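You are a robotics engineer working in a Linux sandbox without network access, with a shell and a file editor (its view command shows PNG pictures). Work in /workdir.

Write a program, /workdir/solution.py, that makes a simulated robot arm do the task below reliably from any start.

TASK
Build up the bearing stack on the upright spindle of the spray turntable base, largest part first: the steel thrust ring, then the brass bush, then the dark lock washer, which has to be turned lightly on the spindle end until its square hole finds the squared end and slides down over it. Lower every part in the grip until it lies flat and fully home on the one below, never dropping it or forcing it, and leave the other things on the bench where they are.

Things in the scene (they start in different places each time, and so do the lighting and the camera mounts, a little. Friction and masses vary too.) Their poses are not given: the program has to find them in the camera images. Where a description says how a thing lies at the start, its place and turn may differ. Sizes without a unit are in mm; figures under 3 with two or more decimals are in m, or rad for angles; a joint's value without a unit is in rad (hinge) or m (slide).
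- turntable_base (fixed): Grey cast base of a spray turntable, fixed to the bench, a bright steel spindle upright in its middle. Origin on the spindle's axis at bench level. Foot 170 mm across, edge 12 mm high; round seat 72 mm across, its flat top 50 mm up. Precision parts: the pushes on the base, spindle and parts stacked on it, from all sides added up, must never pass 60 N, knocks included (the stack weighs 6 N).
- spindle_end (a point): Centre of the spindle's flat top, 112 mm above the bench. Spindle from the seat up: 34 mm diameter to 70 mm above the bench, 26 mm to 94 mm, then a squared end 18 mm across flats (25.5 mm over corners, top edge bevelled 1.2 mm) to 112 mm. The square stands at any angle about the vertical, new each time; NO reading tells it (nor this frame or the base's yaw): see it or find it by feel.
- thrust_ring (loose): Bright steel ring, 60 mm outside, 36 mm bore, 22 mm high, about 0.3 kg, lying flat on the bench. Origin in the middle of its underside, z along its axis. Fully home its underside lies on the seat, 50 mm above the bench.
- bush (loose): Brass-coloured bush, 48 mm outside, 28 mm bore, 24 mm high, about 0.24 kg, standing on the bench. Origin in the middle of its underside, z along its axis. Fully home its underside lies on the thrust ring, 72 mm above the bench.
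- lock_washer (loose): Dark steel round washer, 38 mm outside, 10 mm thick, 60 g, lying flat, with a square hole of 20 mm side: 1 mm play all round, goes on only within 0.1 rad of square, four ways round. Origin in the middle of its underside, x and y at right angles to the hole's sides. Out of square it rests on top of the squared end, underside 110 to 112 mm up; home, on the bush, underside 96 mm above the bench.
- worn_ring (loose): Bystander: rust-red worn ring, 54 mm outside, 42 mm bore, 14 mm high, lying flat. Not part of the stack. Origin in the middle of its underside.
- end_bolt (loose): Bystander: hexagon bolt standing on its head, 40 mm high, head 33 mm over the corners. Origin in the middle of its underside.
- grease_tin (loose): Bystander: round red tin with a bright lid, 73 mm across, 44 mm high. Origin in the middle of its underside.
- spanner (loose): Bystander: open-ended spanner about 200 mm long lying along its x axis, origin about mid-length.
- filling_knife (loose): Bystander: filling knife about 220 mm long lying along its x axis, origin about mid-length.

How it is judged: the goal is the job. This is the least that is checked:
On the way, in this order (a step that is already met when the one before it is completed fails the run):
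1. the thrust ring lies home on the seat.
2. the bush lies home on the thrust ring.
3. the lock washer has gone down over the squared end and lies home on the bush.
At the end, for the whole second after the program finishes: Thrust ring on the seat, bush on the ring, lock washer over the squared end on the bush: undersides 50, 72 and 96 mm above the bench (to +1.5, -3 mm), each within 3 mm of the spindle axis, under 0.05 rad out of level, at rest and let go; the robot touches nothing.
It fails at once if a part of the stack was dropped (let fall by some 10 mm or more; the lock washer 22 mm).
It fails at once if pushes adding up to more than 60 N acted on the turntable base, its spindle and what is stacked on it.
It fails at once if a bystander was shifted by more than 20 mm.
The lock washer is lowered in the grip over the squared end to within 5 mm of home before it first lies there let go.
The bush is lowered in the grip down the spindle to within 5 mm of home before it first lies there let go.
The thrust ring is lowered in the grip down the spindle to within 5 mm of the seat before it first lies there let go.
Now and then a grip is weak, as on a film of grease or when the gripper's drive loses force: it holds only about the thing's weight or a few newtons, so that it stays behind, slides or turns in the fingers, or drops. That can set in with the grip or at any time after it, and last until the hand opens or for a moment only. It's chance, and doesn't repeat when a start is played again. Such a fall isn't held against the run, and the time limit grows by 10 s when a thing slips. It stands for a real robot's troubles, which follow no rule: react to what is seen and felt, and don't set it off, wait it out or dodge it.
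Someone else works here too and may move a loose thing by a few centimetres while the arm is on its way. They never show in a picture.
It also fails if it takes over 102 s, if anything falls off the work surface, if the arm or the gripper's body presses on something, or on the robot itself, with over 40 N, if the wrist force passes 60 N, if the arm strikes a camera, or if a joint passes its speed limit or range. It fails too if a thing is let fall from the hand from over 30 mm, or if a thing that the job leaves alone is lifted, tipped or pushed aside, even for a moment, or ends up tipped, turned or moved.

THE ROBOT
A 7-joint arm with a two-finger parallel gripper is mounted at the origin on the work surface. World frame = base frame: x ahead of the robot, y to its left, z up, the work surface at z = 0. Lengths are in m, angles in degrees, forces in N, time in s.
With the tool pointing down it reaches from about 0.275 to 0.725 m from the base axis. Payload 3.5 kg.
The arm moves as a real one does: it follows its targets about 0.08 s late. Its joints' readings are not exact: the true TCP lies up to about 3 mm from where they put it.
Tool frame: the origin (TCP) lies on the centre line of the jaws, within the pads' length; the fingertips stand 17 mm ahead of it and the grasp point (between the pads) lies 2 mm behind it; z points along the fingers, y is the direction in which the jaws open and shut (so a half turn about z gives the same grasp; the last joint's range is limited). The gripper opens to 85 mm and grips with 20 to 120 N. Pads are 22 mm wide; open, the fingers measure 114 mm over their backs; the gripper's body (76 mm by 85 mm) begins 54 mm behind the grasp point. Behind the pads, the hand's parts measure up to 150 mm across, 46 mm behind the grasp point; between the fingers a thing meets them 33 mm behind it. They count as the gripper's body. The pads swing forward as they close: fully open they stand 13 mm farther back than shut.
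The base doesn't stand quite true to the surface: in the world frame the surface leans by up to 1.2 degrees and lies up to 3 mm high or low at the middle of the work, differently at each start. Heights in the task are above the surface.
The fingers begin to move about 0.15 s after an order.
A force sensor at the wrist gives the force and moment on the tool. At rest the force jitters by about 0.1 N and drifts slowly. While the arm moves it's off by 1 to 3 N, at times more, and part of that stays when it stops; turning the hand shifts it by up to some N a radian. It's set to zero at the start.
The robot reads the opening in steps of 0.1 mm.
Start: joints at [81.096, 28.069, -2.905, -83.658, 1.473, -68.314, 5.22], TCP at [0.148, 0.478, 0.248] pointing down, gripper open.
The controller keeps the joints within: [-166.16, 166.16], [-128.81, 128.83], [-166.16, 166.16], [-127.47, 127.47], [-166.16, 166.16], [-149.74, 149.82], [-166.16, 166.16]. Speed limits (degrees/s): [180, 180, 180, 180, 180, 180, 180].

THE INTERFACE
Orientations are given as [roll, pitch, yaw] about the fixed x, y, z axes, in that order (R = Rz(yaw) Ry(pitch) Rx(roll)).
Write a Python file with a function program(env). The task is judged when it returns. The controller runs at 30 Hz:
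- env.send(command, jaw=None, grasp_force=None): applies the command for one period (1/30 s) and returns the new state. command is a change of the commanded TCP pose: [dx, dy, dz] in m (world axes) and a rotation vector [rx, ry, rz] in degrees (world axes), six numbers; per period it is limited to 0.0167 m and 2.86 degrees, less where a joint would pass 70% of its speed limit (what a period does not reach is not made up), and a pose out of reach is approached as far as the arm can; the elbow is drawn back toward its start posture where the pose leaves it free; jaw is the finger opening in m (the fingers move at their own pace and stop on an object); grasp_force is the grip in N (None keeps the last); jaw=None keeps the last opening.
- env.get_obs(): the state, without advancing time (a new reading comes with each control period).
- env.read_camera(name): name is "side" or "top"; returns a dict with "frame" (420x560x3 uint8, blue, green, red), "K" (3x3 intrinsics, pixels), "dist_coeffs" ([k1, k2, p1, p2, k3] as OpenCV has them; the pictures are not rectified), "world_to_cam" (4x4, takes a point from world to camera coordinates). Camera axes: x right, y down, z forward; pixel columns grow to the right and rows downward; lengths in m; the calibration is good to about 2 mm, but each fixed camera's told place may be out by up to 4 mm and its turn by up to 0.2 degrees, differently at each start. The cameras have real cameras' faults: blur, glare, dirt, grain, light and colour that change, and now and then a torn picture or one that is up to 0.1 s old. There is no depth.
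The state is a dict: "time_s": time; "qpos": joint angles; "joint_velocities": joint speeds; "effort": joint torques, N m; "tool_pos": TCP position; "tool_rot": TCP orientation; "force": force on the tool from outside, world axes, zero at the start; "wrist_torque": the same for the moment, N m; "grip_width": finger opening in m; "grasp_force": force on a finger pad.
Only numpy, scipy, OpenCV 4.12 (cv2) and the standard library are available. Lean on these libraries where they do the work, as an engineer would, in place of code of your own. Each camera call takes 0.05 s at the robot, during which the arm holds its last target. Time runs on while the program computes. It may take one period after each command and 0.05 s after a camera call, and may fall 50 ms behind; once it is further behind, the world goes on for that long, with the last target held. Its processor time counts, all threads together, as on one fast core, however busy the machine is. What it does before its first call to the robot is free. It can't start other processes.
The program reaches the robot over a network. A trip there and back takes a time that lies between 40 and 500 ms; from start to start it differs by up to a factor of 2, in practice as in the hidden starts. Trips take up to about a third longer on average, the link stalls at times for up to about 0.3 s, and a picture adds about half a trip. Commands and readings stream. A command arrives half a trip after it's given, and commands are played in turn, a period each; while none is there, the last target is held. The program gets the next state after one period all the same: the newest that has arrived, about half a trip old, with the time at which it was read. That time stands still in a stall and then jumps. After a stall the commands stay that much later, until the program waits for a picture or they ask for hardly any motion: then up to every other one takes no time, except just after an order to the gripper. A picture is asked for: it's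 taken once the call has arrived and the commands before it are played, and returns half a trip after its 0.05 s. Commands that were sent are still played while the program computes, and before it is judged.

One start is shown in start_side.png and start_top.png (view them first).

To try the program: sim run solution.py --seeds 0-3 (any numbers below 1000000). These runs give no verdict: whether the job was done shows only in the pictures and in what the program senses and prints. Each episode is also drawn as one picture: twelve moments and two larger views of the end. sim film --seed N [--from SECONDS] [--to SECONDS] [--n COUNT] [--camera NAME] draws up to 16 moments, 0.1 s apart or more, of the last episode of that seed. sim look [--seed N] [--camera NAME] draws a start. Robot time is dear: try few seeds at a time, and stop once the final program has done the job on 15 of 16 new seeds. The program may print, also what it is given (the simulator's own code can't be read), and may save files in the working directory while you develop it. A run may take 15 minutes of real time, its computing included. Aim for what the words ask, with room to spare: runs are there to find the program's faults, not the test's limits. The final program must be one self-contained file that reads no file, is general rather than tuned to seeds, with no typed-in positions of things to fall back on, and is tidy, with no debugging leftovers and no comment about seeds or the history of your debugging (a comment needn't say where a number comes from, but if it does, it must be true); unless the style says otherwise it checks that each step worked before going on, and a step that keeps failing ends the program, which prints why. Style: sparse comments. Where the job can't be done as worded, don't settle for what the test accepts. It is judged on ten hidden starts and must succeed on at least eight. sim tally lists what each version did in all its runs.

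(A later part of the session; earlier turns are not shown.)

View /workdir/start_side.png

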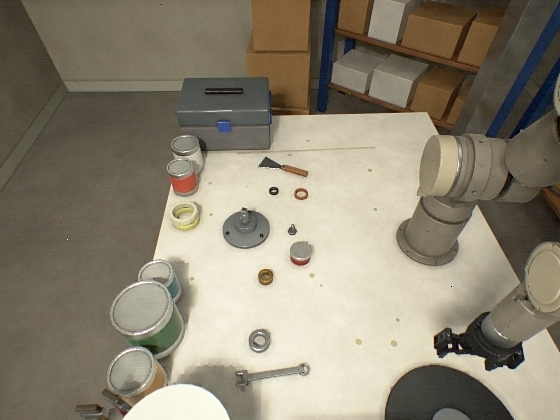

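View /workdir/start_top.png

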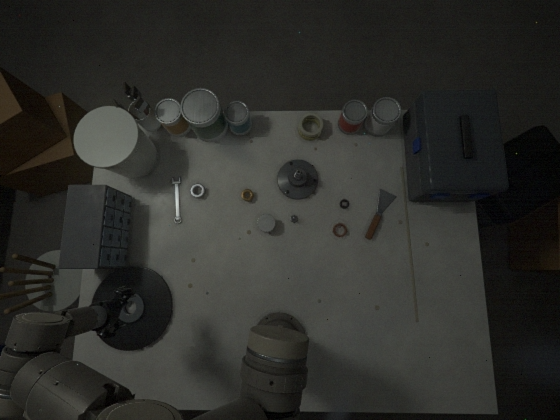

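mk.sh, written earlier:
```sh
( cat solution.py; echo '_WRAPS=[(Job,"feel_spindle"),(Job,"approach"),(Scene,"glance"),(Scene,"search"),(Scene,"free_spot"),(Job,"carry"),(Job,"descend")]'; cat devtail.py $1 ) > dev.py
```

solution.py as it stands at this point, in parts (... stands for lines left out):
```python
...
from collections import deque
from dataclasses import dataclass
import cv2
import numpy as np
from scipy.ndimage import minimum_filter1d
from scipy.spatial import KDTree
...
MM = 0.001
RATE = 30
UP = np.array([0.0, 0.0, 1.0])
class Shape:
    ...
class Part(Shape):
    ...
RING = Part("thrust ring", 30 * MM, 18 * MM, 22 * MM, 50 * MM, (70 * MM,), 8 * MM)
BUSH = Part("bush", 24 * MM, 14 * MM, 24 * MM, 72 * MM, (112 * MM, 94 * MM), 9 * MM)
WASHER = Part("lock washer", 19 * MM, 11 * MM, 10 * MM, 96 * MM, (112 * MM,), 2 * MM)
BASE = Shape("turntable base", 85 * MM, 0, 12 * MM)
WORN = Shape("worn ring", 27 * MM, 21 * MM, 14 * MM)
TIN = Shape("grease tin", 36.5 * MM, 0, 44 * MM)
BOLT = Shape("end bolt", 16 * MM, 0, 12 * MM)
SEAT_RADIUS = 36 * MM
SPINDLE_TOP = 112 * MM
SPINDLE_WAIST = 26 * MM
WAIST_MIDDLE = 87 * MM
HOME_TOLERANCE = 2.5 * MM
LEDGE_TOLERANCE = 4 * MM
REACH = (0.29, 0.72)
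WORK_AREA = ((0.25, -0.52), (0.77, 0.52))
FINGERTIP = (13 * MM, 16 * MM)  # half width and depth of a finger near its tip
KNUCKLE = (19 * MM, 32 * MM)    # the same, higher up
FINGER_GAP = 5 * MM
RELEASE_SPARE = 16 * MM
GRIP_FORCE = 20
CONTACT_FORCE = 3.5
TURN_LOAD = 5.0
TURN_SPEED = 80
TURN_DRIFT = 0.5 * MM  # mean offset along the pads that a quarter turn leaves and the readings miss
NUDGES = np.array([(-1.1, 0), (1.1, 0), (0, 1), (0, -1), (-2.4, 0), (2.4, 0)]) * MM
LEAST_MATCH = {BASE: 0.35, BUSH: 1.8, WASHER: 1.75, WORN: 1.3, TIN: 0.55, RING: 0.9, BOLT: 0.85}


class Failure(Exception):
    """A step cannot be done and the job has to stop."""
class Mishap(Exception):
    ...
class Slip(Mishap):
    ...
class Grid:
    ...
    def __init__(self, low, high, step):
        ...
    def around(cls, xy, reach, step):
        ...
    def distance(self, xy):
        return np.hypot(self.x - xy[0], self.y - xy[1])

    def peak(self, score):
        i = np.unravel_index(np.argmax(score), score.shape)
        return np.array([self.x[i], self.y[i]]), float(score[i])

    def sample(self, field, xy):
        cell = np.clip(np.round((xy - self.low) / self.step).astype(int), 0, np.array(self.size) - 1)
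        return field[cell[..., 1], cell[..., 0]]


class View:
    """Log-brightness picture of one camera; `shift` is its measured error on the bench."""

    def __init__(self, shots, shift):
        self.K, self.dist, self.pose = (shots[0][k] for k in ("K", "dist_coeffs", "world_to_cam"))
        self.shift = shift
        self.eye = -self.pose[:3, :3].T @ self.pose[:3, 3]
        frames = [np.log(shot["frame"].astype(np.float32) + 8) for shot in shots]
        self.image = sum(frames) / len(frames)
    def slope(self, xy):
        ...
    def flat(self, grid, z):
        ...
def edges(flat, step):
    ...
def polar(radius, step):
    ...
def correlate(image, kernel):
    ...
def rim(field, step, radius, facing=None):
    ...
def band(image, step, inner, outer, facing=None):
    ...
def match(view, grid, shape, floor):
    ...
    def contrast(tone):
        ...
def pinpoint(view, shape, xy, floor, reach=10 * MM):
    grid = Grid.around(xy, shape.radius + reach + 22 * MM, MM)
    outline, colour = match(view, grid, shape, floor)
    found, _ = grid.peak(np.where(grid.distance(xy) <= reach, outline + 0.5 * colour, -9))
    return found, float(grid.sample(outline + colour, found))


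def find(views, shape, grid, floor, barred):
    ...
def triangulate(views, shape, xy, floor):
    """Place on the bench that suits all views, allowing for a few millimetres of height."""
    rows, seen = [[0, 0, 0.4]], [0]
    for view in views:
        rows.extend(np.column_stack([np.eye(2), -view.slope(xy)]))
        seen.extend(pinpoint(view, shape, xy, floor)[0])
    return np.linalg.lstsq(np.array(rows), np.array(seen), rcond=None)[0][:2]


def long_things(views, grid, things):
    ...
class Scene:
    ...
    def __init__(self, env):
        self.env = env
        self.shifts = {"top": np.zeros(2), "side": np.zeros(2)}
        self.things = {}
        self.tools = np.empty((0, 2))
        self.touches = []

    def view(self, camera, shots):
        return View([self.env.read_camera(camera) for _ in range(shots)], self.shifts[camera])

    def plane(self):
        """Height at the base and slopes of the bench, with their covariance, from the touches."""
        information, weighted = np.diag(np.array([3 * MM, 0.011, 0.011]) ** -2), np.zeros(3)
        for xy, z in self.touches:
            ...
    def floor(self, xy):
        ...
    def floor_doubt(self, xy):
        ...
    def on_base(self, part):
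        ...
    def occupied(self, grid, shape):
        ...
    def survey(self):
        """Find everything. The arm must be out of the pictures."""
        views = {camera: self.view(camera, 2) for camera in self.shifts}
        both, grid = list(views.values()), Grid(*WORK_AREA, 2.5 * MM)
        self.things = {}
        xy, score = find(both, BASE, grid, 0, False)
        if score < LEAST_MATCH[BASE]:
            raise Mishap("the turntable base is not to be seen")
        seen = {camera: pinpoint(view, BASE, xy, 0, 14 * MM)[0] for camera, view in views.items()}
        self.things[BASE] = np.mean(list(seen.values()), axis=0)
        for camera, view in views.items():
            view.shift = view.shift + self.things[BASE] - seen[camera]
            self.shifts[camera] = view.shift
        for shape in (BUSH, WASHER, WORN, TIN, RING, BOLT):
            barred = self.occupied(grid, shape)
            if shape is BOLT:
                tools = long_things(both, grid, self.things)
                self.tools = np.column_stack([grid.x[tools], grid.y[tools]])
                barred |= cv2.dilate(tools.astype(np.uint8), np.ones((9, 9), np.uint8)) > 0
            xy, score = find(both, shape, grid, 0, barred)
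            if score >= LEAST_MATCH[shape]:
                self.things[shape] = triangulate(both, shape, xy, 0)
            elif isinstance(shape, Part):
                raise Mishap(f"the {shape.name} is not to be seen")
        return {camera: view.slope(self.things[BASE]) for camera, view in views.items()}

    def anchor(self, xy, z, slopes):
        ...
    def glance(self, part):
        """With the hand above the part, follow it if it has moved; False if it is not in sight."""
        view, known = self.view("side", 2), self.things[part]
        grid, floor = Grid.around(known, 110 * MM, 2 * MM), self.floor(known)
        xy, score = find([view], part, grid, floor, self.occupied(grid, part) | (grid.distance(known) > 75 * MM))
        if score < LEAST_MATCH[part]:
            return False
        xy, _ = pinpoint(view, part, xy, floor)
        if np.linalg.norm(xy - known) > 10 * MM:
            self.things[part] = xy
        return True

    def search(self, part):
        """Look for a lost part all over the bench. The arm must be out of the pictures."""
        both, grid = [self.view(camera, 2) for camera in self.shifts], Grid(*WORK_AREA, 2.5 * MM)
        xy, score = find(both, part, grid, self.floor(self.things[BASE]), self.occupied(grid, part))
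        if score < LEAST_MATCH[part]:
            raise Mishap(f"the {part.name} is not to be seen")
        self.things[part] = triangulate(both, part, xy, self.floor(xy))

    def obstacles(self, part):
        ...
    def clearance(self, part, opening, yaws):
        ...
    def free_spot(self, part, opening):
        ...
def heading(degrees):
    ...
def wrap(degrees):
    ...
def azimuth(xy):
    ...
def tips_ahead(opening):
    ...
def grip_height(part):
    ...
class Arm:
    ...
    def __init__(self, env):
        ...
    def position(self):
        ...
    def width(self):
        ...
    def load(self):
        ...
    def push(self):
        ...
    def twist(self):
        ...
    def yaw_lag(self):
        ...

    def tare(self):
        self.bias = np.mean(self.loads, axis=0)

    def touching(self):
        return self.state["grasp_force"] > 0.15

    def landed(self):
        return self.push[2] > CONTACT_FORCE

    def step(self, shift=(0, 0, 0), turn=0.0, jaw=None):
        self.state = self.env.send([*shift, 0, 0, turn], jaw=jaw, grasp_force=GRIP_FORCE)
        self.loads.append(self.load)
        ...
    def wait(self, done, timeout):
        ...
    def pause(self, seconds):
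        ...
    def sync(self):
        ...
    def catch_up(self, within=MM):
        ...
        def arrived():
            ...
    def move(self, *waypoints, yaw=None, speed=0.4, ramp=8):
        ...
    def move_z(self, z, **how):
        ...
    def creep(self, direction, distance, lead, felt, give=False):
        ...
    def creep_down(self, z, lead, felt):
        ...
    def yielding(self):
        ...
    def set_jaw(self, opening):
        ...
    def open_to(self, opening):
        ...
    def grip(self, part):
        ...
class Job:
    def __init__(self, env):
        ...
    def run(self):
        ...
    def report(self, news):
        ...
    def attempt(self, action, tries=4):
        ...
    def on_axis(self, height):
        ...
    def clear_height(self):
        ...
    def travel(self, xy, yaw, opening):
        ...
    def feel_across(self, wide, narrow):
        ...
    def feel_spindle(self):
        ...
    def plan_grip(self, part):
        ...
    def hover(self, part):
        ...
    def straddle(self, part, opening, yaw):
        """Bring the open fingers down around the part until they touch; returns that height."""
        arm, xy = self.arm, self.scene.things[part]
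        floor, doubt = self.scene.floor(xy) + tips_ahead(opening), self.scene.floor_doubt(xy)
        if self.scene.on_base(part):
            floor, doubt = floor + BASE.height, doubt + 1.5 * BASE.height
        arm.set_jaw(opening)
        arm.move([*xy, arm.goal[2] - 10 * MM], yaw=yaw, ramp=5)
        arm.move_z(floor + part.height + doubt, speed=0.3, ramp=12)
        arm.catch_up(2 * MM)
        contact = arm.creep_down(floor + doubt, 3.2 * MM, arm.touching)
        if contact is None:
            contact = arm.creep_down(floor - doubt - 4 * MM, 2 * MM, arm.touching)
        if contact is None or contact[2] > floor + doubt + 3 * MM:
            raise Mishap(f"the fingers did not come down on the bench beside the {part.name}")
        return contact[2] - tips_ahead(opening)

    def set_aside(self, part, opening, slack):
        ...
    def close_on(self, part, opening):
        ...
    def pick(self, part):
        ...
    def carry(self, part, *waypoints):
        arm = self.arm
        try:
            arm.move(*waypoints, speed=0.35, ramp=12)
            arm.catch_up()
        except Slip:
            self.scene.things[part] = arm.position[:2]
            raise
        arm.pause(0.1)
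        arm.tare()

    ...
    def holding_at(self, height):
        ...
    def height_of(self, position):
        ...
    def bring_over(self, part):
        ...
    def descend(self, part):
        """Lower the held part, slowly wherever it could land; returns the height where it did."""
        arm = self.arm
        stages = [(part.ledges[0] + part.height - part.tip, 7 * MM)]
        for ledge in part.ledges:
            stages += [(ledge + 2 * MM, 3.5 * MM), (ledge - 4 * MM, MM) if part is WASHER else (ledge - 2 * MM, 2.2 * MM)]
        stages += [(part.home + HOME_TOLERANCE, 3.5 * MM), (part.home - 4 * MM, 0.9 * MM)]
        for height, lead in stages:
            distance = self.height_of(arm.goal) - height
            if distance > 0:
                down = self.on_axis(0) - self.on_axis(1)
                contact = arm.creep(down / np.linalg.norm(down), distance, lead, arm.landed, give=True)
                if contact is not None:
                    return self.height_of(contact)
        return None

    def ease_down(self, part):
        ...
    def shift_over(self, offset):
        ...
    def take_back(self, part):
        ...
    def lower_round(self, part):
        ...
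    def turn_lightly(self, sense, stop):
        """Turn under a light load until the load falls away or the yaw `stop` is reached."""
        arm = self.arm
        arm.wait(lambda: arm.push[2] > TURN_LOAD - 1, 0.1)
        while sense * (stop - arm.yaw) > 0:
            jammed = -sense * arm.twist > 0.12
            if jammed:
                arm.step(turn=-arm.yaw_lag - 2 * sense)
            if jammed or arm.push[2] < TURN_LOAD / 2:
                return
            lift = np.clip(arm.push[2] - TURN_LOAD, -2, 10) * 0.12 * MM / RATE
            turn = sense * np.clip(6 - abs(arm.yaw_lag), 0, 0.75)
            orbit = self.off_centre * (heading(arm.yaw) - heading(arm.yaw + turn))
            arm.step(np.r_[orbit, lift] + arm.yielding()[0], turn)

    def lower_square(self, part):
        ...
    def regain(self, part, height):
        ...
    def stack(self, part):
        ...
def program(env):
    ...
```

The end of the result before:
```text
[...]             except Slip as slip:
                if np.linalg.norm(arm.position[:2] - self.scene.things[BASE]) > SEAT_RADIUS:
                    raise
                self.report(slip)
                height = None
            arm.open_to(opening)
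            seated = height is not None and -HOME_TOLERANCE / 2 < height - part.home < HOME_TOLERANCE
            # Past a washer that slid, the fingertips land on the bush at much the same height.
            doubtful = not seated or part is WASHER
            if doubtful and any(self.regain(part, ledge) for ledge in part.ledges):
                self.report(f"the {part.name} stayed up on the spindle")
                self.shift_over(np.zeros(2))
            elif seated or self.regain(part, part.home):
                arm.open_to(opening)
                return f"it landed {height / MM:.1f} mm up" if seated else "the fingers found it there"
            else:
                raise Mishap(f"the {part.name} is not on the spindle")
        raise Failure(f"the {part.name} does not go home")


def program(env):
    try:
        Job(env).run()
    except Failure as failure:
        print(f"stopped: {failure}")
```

```bash
cd /workdir; python3 - <<'E'
s=open('solution.py').read()
def R(a,b):
    global s
    assert s.count(a)==1,(a,s.count(a));s=s.replace(a,b)
i=s.index("\n    def sample(");j=s.index("\n\nclass View")
s=s[:i]+s[j:]
R('''    found, _ = grid.peak(np.where(grid.distance(xy) <= reach, outline + 0.5 * colour, -9))
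    return found, float(grid.sample(outline + colour, found))
''','''    return grid.peak(np.where(grid.distance(xy) <= reach, outline + 0.5 * colour, -9))[0]
''')
R("pinpoint(view, shape, xy, floor)[0]","pinpoint(view, shape, xy, floor)")
R("14 * MM)[0] for","14 * MM) for")
R("xy, _ = pinpoint","xy = pinpoint")
R('''    def view(self, camera, shots):
        return View([self.env.read_camera(camera) for _ in range(shots)]''','''    def view(self, camera):
        return View([self.env.read_camera(camera) for _ in range(2)]''')
s=s.replace("self.view(camera, 2)","self.view(camera)").replace('self.view("side", 2)','self.view("side")')
R('''    def landed(self):''','''    def bumped(self):
        return self.touching() or self.push[2] > 3 * CONTACT_FORCE

    def landed(self):''')
R('''        contact = arm.creep_down(floor + doubt, 3.2 * MM, arm.touching)''','''        arm.tare()
        contact = arm.creep_down(floor + doubt, 3.2 * MM, arm.bumped)''')
R("4 * MM, 2 * MM, arm.touching)","4 * MM, 2 * MM, arm.bumped)")
R('''        while sense * (stop - arm.yaw) > 0:
            jammed''','''        deadline = arm.state["time_s"] + 15
        while sense * (stop - arm.yaw) > 0:
            if arm.state["time_s"] > deadline:
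                raise Failure("the hand does not turn")
            jammed''')
R('''            stages += [(ledge + 2 * MM, 3.5 * MM), (ledge - 4 * MM, MM) if part is WASHER else (ledge - 2 * MM, 2.2 * MM)]
''','''            past = (ledge - LEDGE_TOLERANCE, MM) if part is WASHER else (ledge - 2 * MM, 2.2 * MM)
            stages += [(ledge + 2 * MM, 3.5 * MM), past]
''')
R("part.tip, 7 * MM)]\n","part.tip, 7 * MM)]  # (down to this height, with this lead)\n")
R("TURN_SPEED = 80\n","TURN_SPEED = 80  # degrees/s\n")
open('solution.py','w').write(s)
E
awk 'length>120' solution.py; sim run solution.py --seeds 100-107 | grep -v -e printed
```

```text
seed 100: ran (77.56 s, 0.44 s of it while the program computed)
  peaks (forces smoothed over 0.04 s; joint_speed as a share of its limit): {'wrist_N': 27.17, 'joint_speed': 0.43}
    34.0 s: the thrust ring is home: it landed 49.8 mm up
    53.3 s: the bush is home: it landed 71.6 mm up
    75.5 s: the lock washer is home: the fingers found it there
seed 101: ran (81.89 s, 0.34 s of it while the program computed)
  peaks (forces smoothed over 0.04 s; joint_speed as a share of its limit): {'wrist_N': 20.06, 'joint_speed': 0.4}
    37.0 s: the thrust ring is home: it landed 50.2 mm up
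    54.6 s: the bush is home: it landed 72.0 mm up
    69.9 s: the lock washer stayed up on the spindle
    79.9 s: the lock washer is home: it landed 96.0 mm up
seed 102: ran (69.53 s, 0.42 s of it while the program computed)
  peaks (forces smoothed over 0.04 s; joint_speed as a share of its limit): {'wrist_N': 18.32, 'joint_speed': 0.41}; upsets: ['thrust_ring was moved 26 mm at 12.8 s']
    32.1 s: the thrust ring is home: it landed 50.5 mm up
    49.6 s: the bush is home: it landed 71.9 mm up
    67.6 s: the lock washer is home: it landed 96.2 mm up
seed 103: ran (77.35 s, 0.28 s of it while the program computed)
  peaks (forces smoothed over 0.04 s; joint_speed as a share of its limit): {'wrist_N': 24.51, 'joint_speed': 0.42}; upsets: ['thrust_ring was moved 18 mm at 2.1 s']
    37.4 s: the thrust ring is home: it landed 49.7 mm up
    58.7 s: the bush is home: it landed 71.9 mm up
    75.3 s: the lock washer is home: it landed 95.8 mm up
seed 104: ran (66.42 s, 0.13 s of it while the program computed)
  peaks (forces smoothed over 0.04 s; joint_speed as a share of its limit): {'wrist_N': 20.29, 'joint_speed': 0.4}
    32.9 s: the thrust ring is home: it landed 50.2 mm up
    50.0 s: the bush is home: it landed 72.0 mm up
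    64.4 s: the lock washer is home: it landed 96.0 mm up
seed 105: ran (83.41 s, 0.12 s of it while the program computed)
  peaks (forces smoothed over 0.04 s; joint_speed as a share of its limit): {'wrist_N': 19.95, 'joint_speed': 0.41}; upsets: ['thrust_ring was moved 29 mm at 2.2 s']
    26.7 s: the thrust ring slipped from the fingers
    42.2 s: the thrust ring is home: it landed 50.1 mm up
    62.2 s: the bush is home: it landed 71.9 mm up
    81.4 s: the lock washer is home: it landed 95.8 mm up
seed 106: ran (83.25 s, 0.22 s of it while the program computed)
  peaks (forces smoothed over 0.04 s; joint_speed as a share of its limit): {'wrist_N': 25.18, 'joint_speed': 0.42}
    38.2 s: the thrust ring is home: it landed 51.0 mm up
    46.9 s: the bush slipped from the fingers
    63.6 s: the bush is home: it landed 72.5 mm up
    81.3 s: the lock washer is home: it landed 96.1 mm up
seed 107: ran (75.56 s, 0.18 s of it while the program computed)
  peaks (forces smoothed over 0.04 s; joint_speed as a share of its limit): {'wrist_N': 27.56, 'joint_speed': 0.52}
    31.7 s: the thrust ring is home: it landed 50.1 mm up
    51.8 s: the bush is home: it landed 71.7 mm up
    73.5 s: the lock washer is home: it landed 96.2 mm up
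seed 100 drawn, picture: /workdir/pics/film_41_100.png
seed 101 drawn, picture: /workdir/pics/film_41_101.png
seed 102 drawn, picture: /workdir/pics/film_41_102.png
seed 103 drawn, picture: /workdir/pics/film_41_103.png
seed 104 drawn, picture: /workdir/pics/film_41_104.png
seed 105 drawn, picture: /workdir/pics/film_41_105.png
seed 106 drawn, picture: /workdir/pics/film_41_106.png
seed 107 drawn, picture: /workdir/pics/film_41_107.png
8 run
```

```bash
cd /workdir; sim run solution.py --seeds 108-115 | grep -v -e printed -e drawn; sim tally | tail -5; python3 - <<'E'
import cv2,glob,numpy as np
ims=[]
for s in range(100,116):
    im=cv2.imread(glob.glob(f'pics/film_*_{s}.png')[0])[675:,600:][150:400,210:400]
    im=cv2.resize(im,None,fx=2.3,fy=2.3,interpolation=cv2.INTER_CUBIC);cv2.putText(im,str(s),(5,20),0,.7,(0,255,255),2);ims.append(im)
for k in(0,1):cv2.imwrite(f'pics/end{k}.png',np.vstack([np.hstack(ims[8*k+i:8*k+i+4]) for i in(0,4)]))
E
sim film --seed 100 --from 62 --to 76 --n 16 --camera side
```

View /workdir/pics/end0.png

View /workdir/pics/end1.png

```text
seed 108: ran (72.8 s, 0.11 s of it while the program computed)
  peaks (forces smoothed over 0.04 s; joint_speed as a share of its limit): {'wrist_N': 22.74, 'joint_speed': 0.43}; upsets: ['thrust_ring was moved 27 mm at 3.2 s']
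    33.0 s: the thrust ring is home: it landed 51.1 mm up
    51.8 s: the bush is home: it landed 72.6 mm up
    70.8 s: the lock washer is home: it landed 97.1 mm up
seed 109: ran (75.13 s, 0.26 s of it while the program computed)
  peaks (forces smoothed over 0.04 s; joint_speed as a share of its limit): {'wrist_N': 23.1, 'joint_speed': 0.4}
    22.1 s: the thrust ring slipped from the fingers
    41.3 s: the thrust ring is home: it landed 50.0 mm up
    56.9 s: the bush is home: it landed 72.5 mm up
    73.0 s: the lock washer is home: it landed 96.1 mm up
seed 110: ran (72.03 s, 0.53 s of it while the program computed)
  peaks (forces smoothed over 0.04 s; joint_speed as a share of its limit): {'wrist_N': 26.88, 'joint_speed': 0.47}
    35.5 s: the thrust ring is home: it landed 51.0 mm up
    53.0 s: the bush is home: it landed 72.5 mm up
    70.0 s: the lock washer is home: it landed 96.5 mm up
seed 111: ran (75.93 s, 0.1 s of it while the program computed)
  peaks (forces smoothed over 0.04 s; joint_speed as a share of its limit): {'wrist_N': 23.08, 'joint_speed': 0.42}
    32.0 s: the thrust ring is home: it landed 50.1 mm up
    49.7 s: the bush is home: it landed 72.0 mm up
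    65.9 s: the lock washer stayed up on the spindle
    74.0 s: the lock washer is home: it landed 96.6 mm up
seed 112: ran (72.38 s, 0.26 s of it while the program computed)
  peaks (forces smoothed over 0.04 s; joint_speed as a share of its limit): {'wrist_N': 21.46, 'joint_speed': 0.46}
    33.8 s: the thrust ring is home: it landed 49.7 mm up
    51.9 s: the bush is home: it landed 71.6 mm up
    70.3 s: the lock washer is home: it landed 96.2 mm up
seed 113: ran (76.21 s, 0.28 s of it while the program computed)
  peaks (forces smoothed over 0.04 s; joint_speed as a share of its limit): {'wrist_N': 22.89, 'joint_speed': 0.45}
    30.8 s: the thrust ring is home: it landed 49.9 mm up
    48.8 s: the bush is home: it landed 72.0 mm up
    57.3 s: the lock washer slipped from the fingers
    74.2 s: the lock washer is home: the fingers found it there
seed 114: ran (71.88 s, 0.26 s of it while the program computed)
  peaks (forces smoothed over 0.04 s; joint_speed as a share of its limit): {'wrist_N': 22.94, 'joint_speed': 0.42}
    29.8 s: the thrust ring is home: it landed 49.4 mm up
    46.6 s: the bush is home: it landed 71.8 mm up
    54.3 s: the lock washer slipped from the fingers
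    69.8 s: the lock washer is home: the fingers found it there
seed 115: ran (69.27 s, 0.35 s of it while the program computed)
  peaks (forces smoothed over 0.04 s; joint_speed as a share of its limit): {'wrist_N': 19.42, 'joint_speed': 0.42}
    32.0 s: the thrust ring is home: it landed 49.9 mm up
    48.8 s: the bush is home: it landed 71.5 mm up
    67.3 s: the lock washer is home: it landed 96.0 mm up
8 run
version 9, devA.py: 1 runs, on seeds 9; peak wrist force 20 N, highest fall 47 mm, largest shift of a thing to be left alone 1 mm
version 10, devB.py: 1 runs, on seeds 10; peak wrist force 18 N, highest fall 70 mm, largest shift of a thing to be left alone 0 mm
version 11, devC.py: 1 runs, on seeds 12; peak wrist force 21 N, highest fall 25 mm, largest shift of a thing to be left alone 0 mm
version 12, devD.py: 1 runs, on seeds 14; peak wrist force 19 N, highest fall 0 mm, largest shift of a thing to be left alone 0 mm
version 13, solution.py as it stands: 16 runs, on seeds 100-115; peak wrist force 28 N, highest fall 4 mm, largest shift of a thing to be left alone 0 mm
picture: /workdir/pics/part_0_100.png
```

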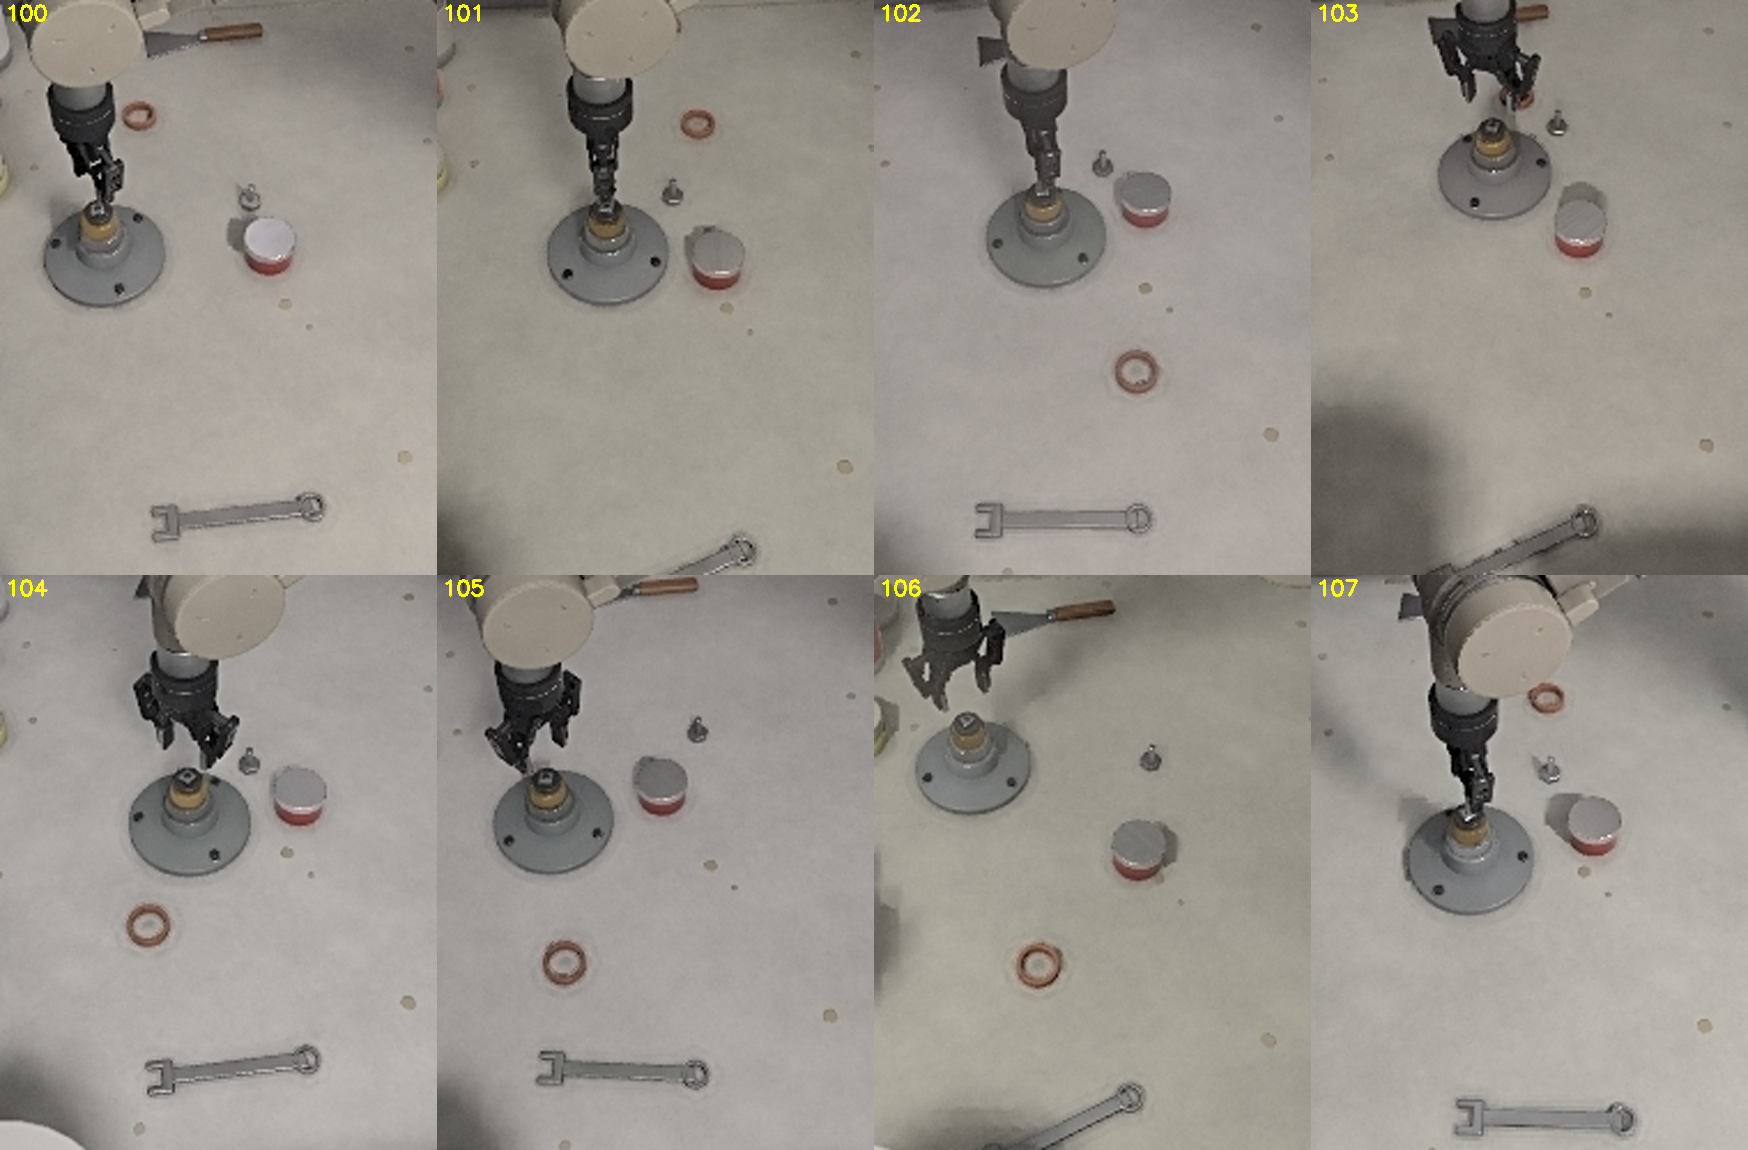

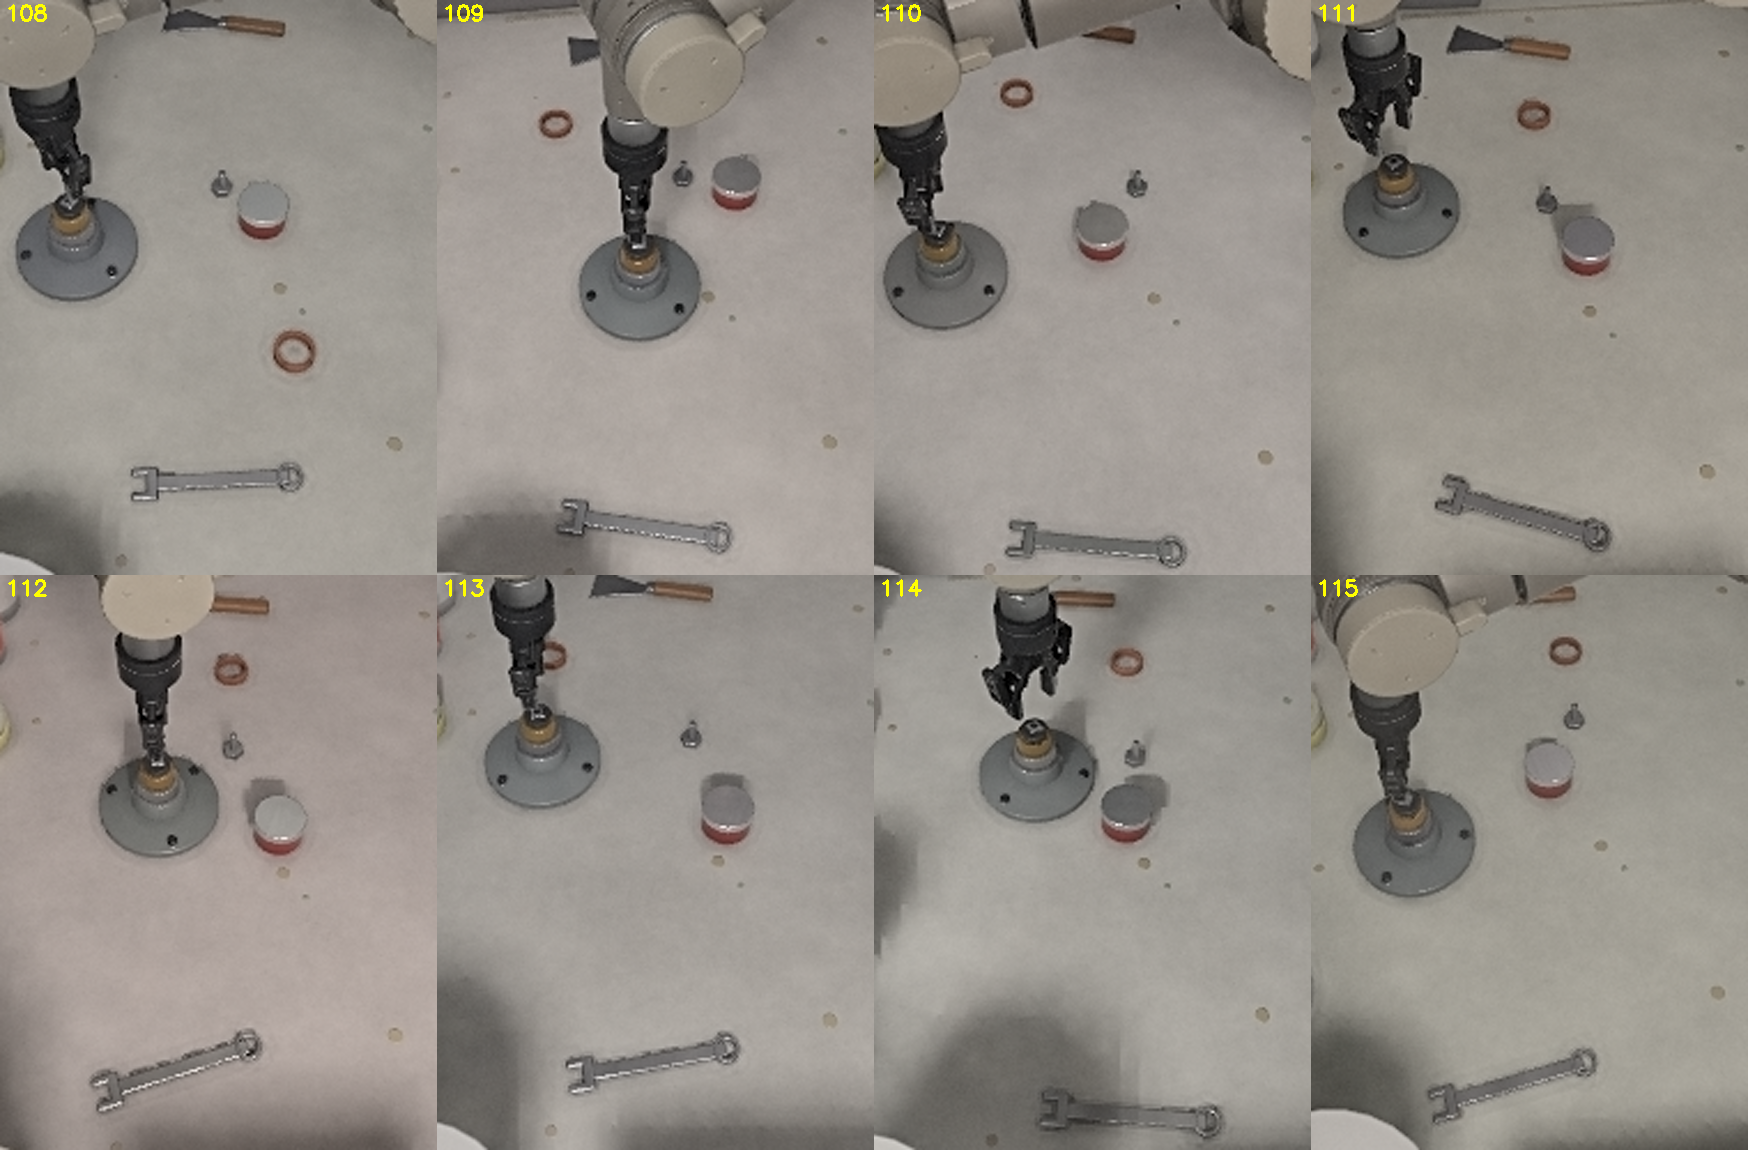

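View /workdir/pics/part_0_100.png

```bash
cd /workdir; mkdir -p dev; mv dev?.py dev.py devtail.py exp1.py inj.py mk.sh p?.py pl.py part1.py play.py probe.py t?.py tmp.py vis.py viz.py data dev/; rm -rf __pycache__; ls; grep -n -e print -e 'open(' -i -e seed solution.py; sim tally
```

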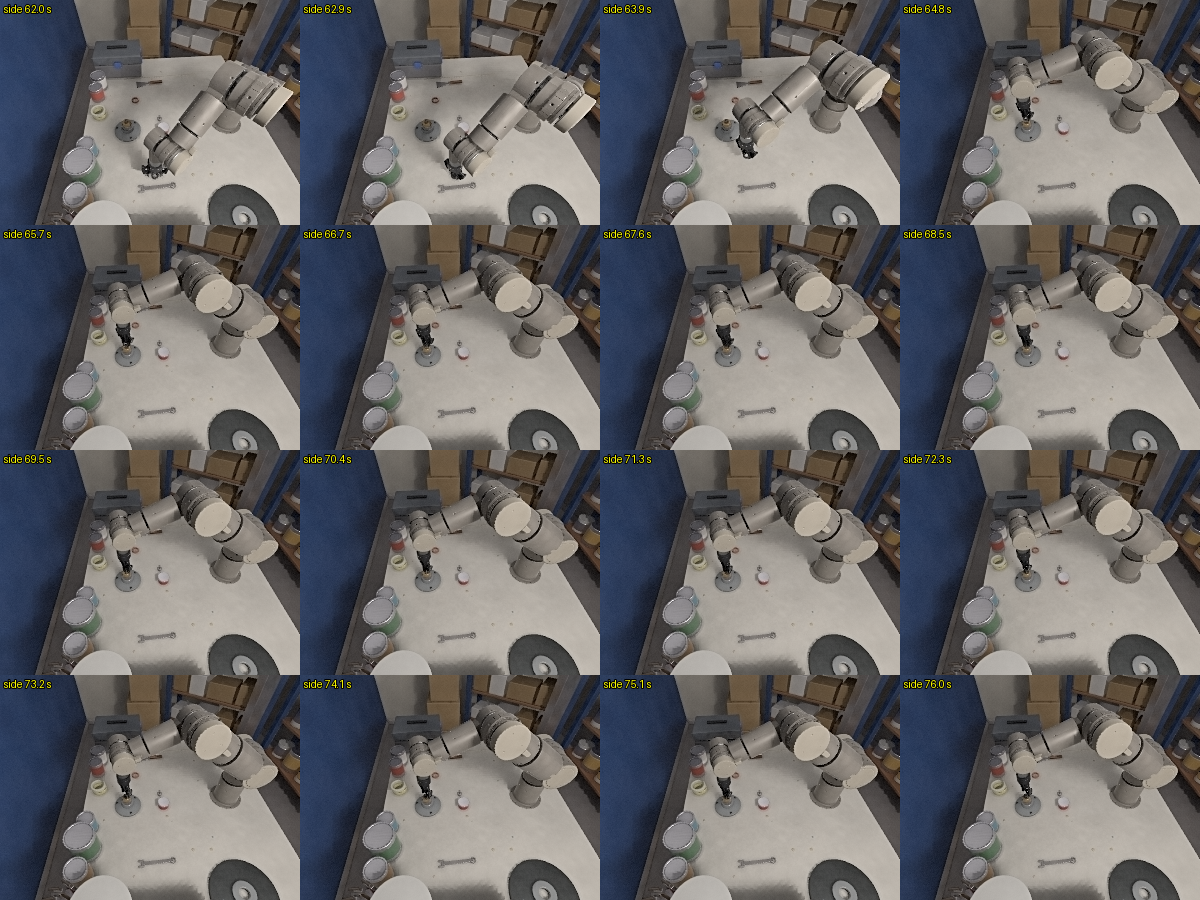

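```text
dev
pics
solution.py
start_side.png
start_top.png
567:        print(f"{self.arm.state['time_s']:.1f} s: {news}")
874:        print(f"stopped: {failure}")
versions 1-1: 2 runs
version 2, probe.py: 10 runs, on seeds 2-11; peak wrist force 0 N, highest fall 0 mm, largest shift of a thing to be left alone 0 mm
version 3, exp1.py: 1 runs, on seeds 0; peak wrist force 60 N, highest fall 0 mm, largest shift of a thing to be left alone 0 mm
version 4, exp1.py: 1 runs, on seeds 0; peak wrist force 31 N, highest fall 0 mm, largest shift of a thing to be left alone 0 mm
version 5, dev.py: 1 runs, on seeds 0; peak wrist force 15 N, highest fall 0 mm, largest shift of a thing to be left alone 0 mm
version 6, dev.py: 3 runs, on seeds 1-3; peak wrist force 28 N, highest fall 0 mm, largest shift of a thing to be left alone 0 mm
version 7, dev.py: 3 runs, on seeds 4-6; peak wrist force 29 N, highest fall 0 mm, largest shift of a thing to be left alone 0 mm
version 8, dev.py: 8 runs, on seeds 7-14; peak wrist force 26 N, highest fall 0 mm, largest shift of a thing to be left alone 0 mm
version 9, devA.py: 1 runs, on seeds 9; peak wrist force 20 N, highest fall 47 mm, largest shift of a thing to be left alone 1 mm
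version 10, devB.py: 1 runs, on seeds 10; peak wrist force 18 N, highest fall 70 mm, largest shift of a thing to be left alone 0 mm
version 11, devC.py: 1 runs, on seeds 12; peak wrist force 21 N, highest fall 25 mm, largest shift of a thing to be left alone 0 mm
version 12, devD.py: 1 runs, on seeds 14; peak wrist force 19 N, highest fall 0 mm, largest shift of a thing to be left alone 0 mm
version 13, solution.py as it stands: 16 runs, on seeds 100-115; peak wrist force 28 N, highest fall 4 mm, largest shift of a thing to be left alone 0 mm
mv: cannot stat 'dev.py': No such file or directory
mv: cannot stat 'pl.py': No such file or directory
```

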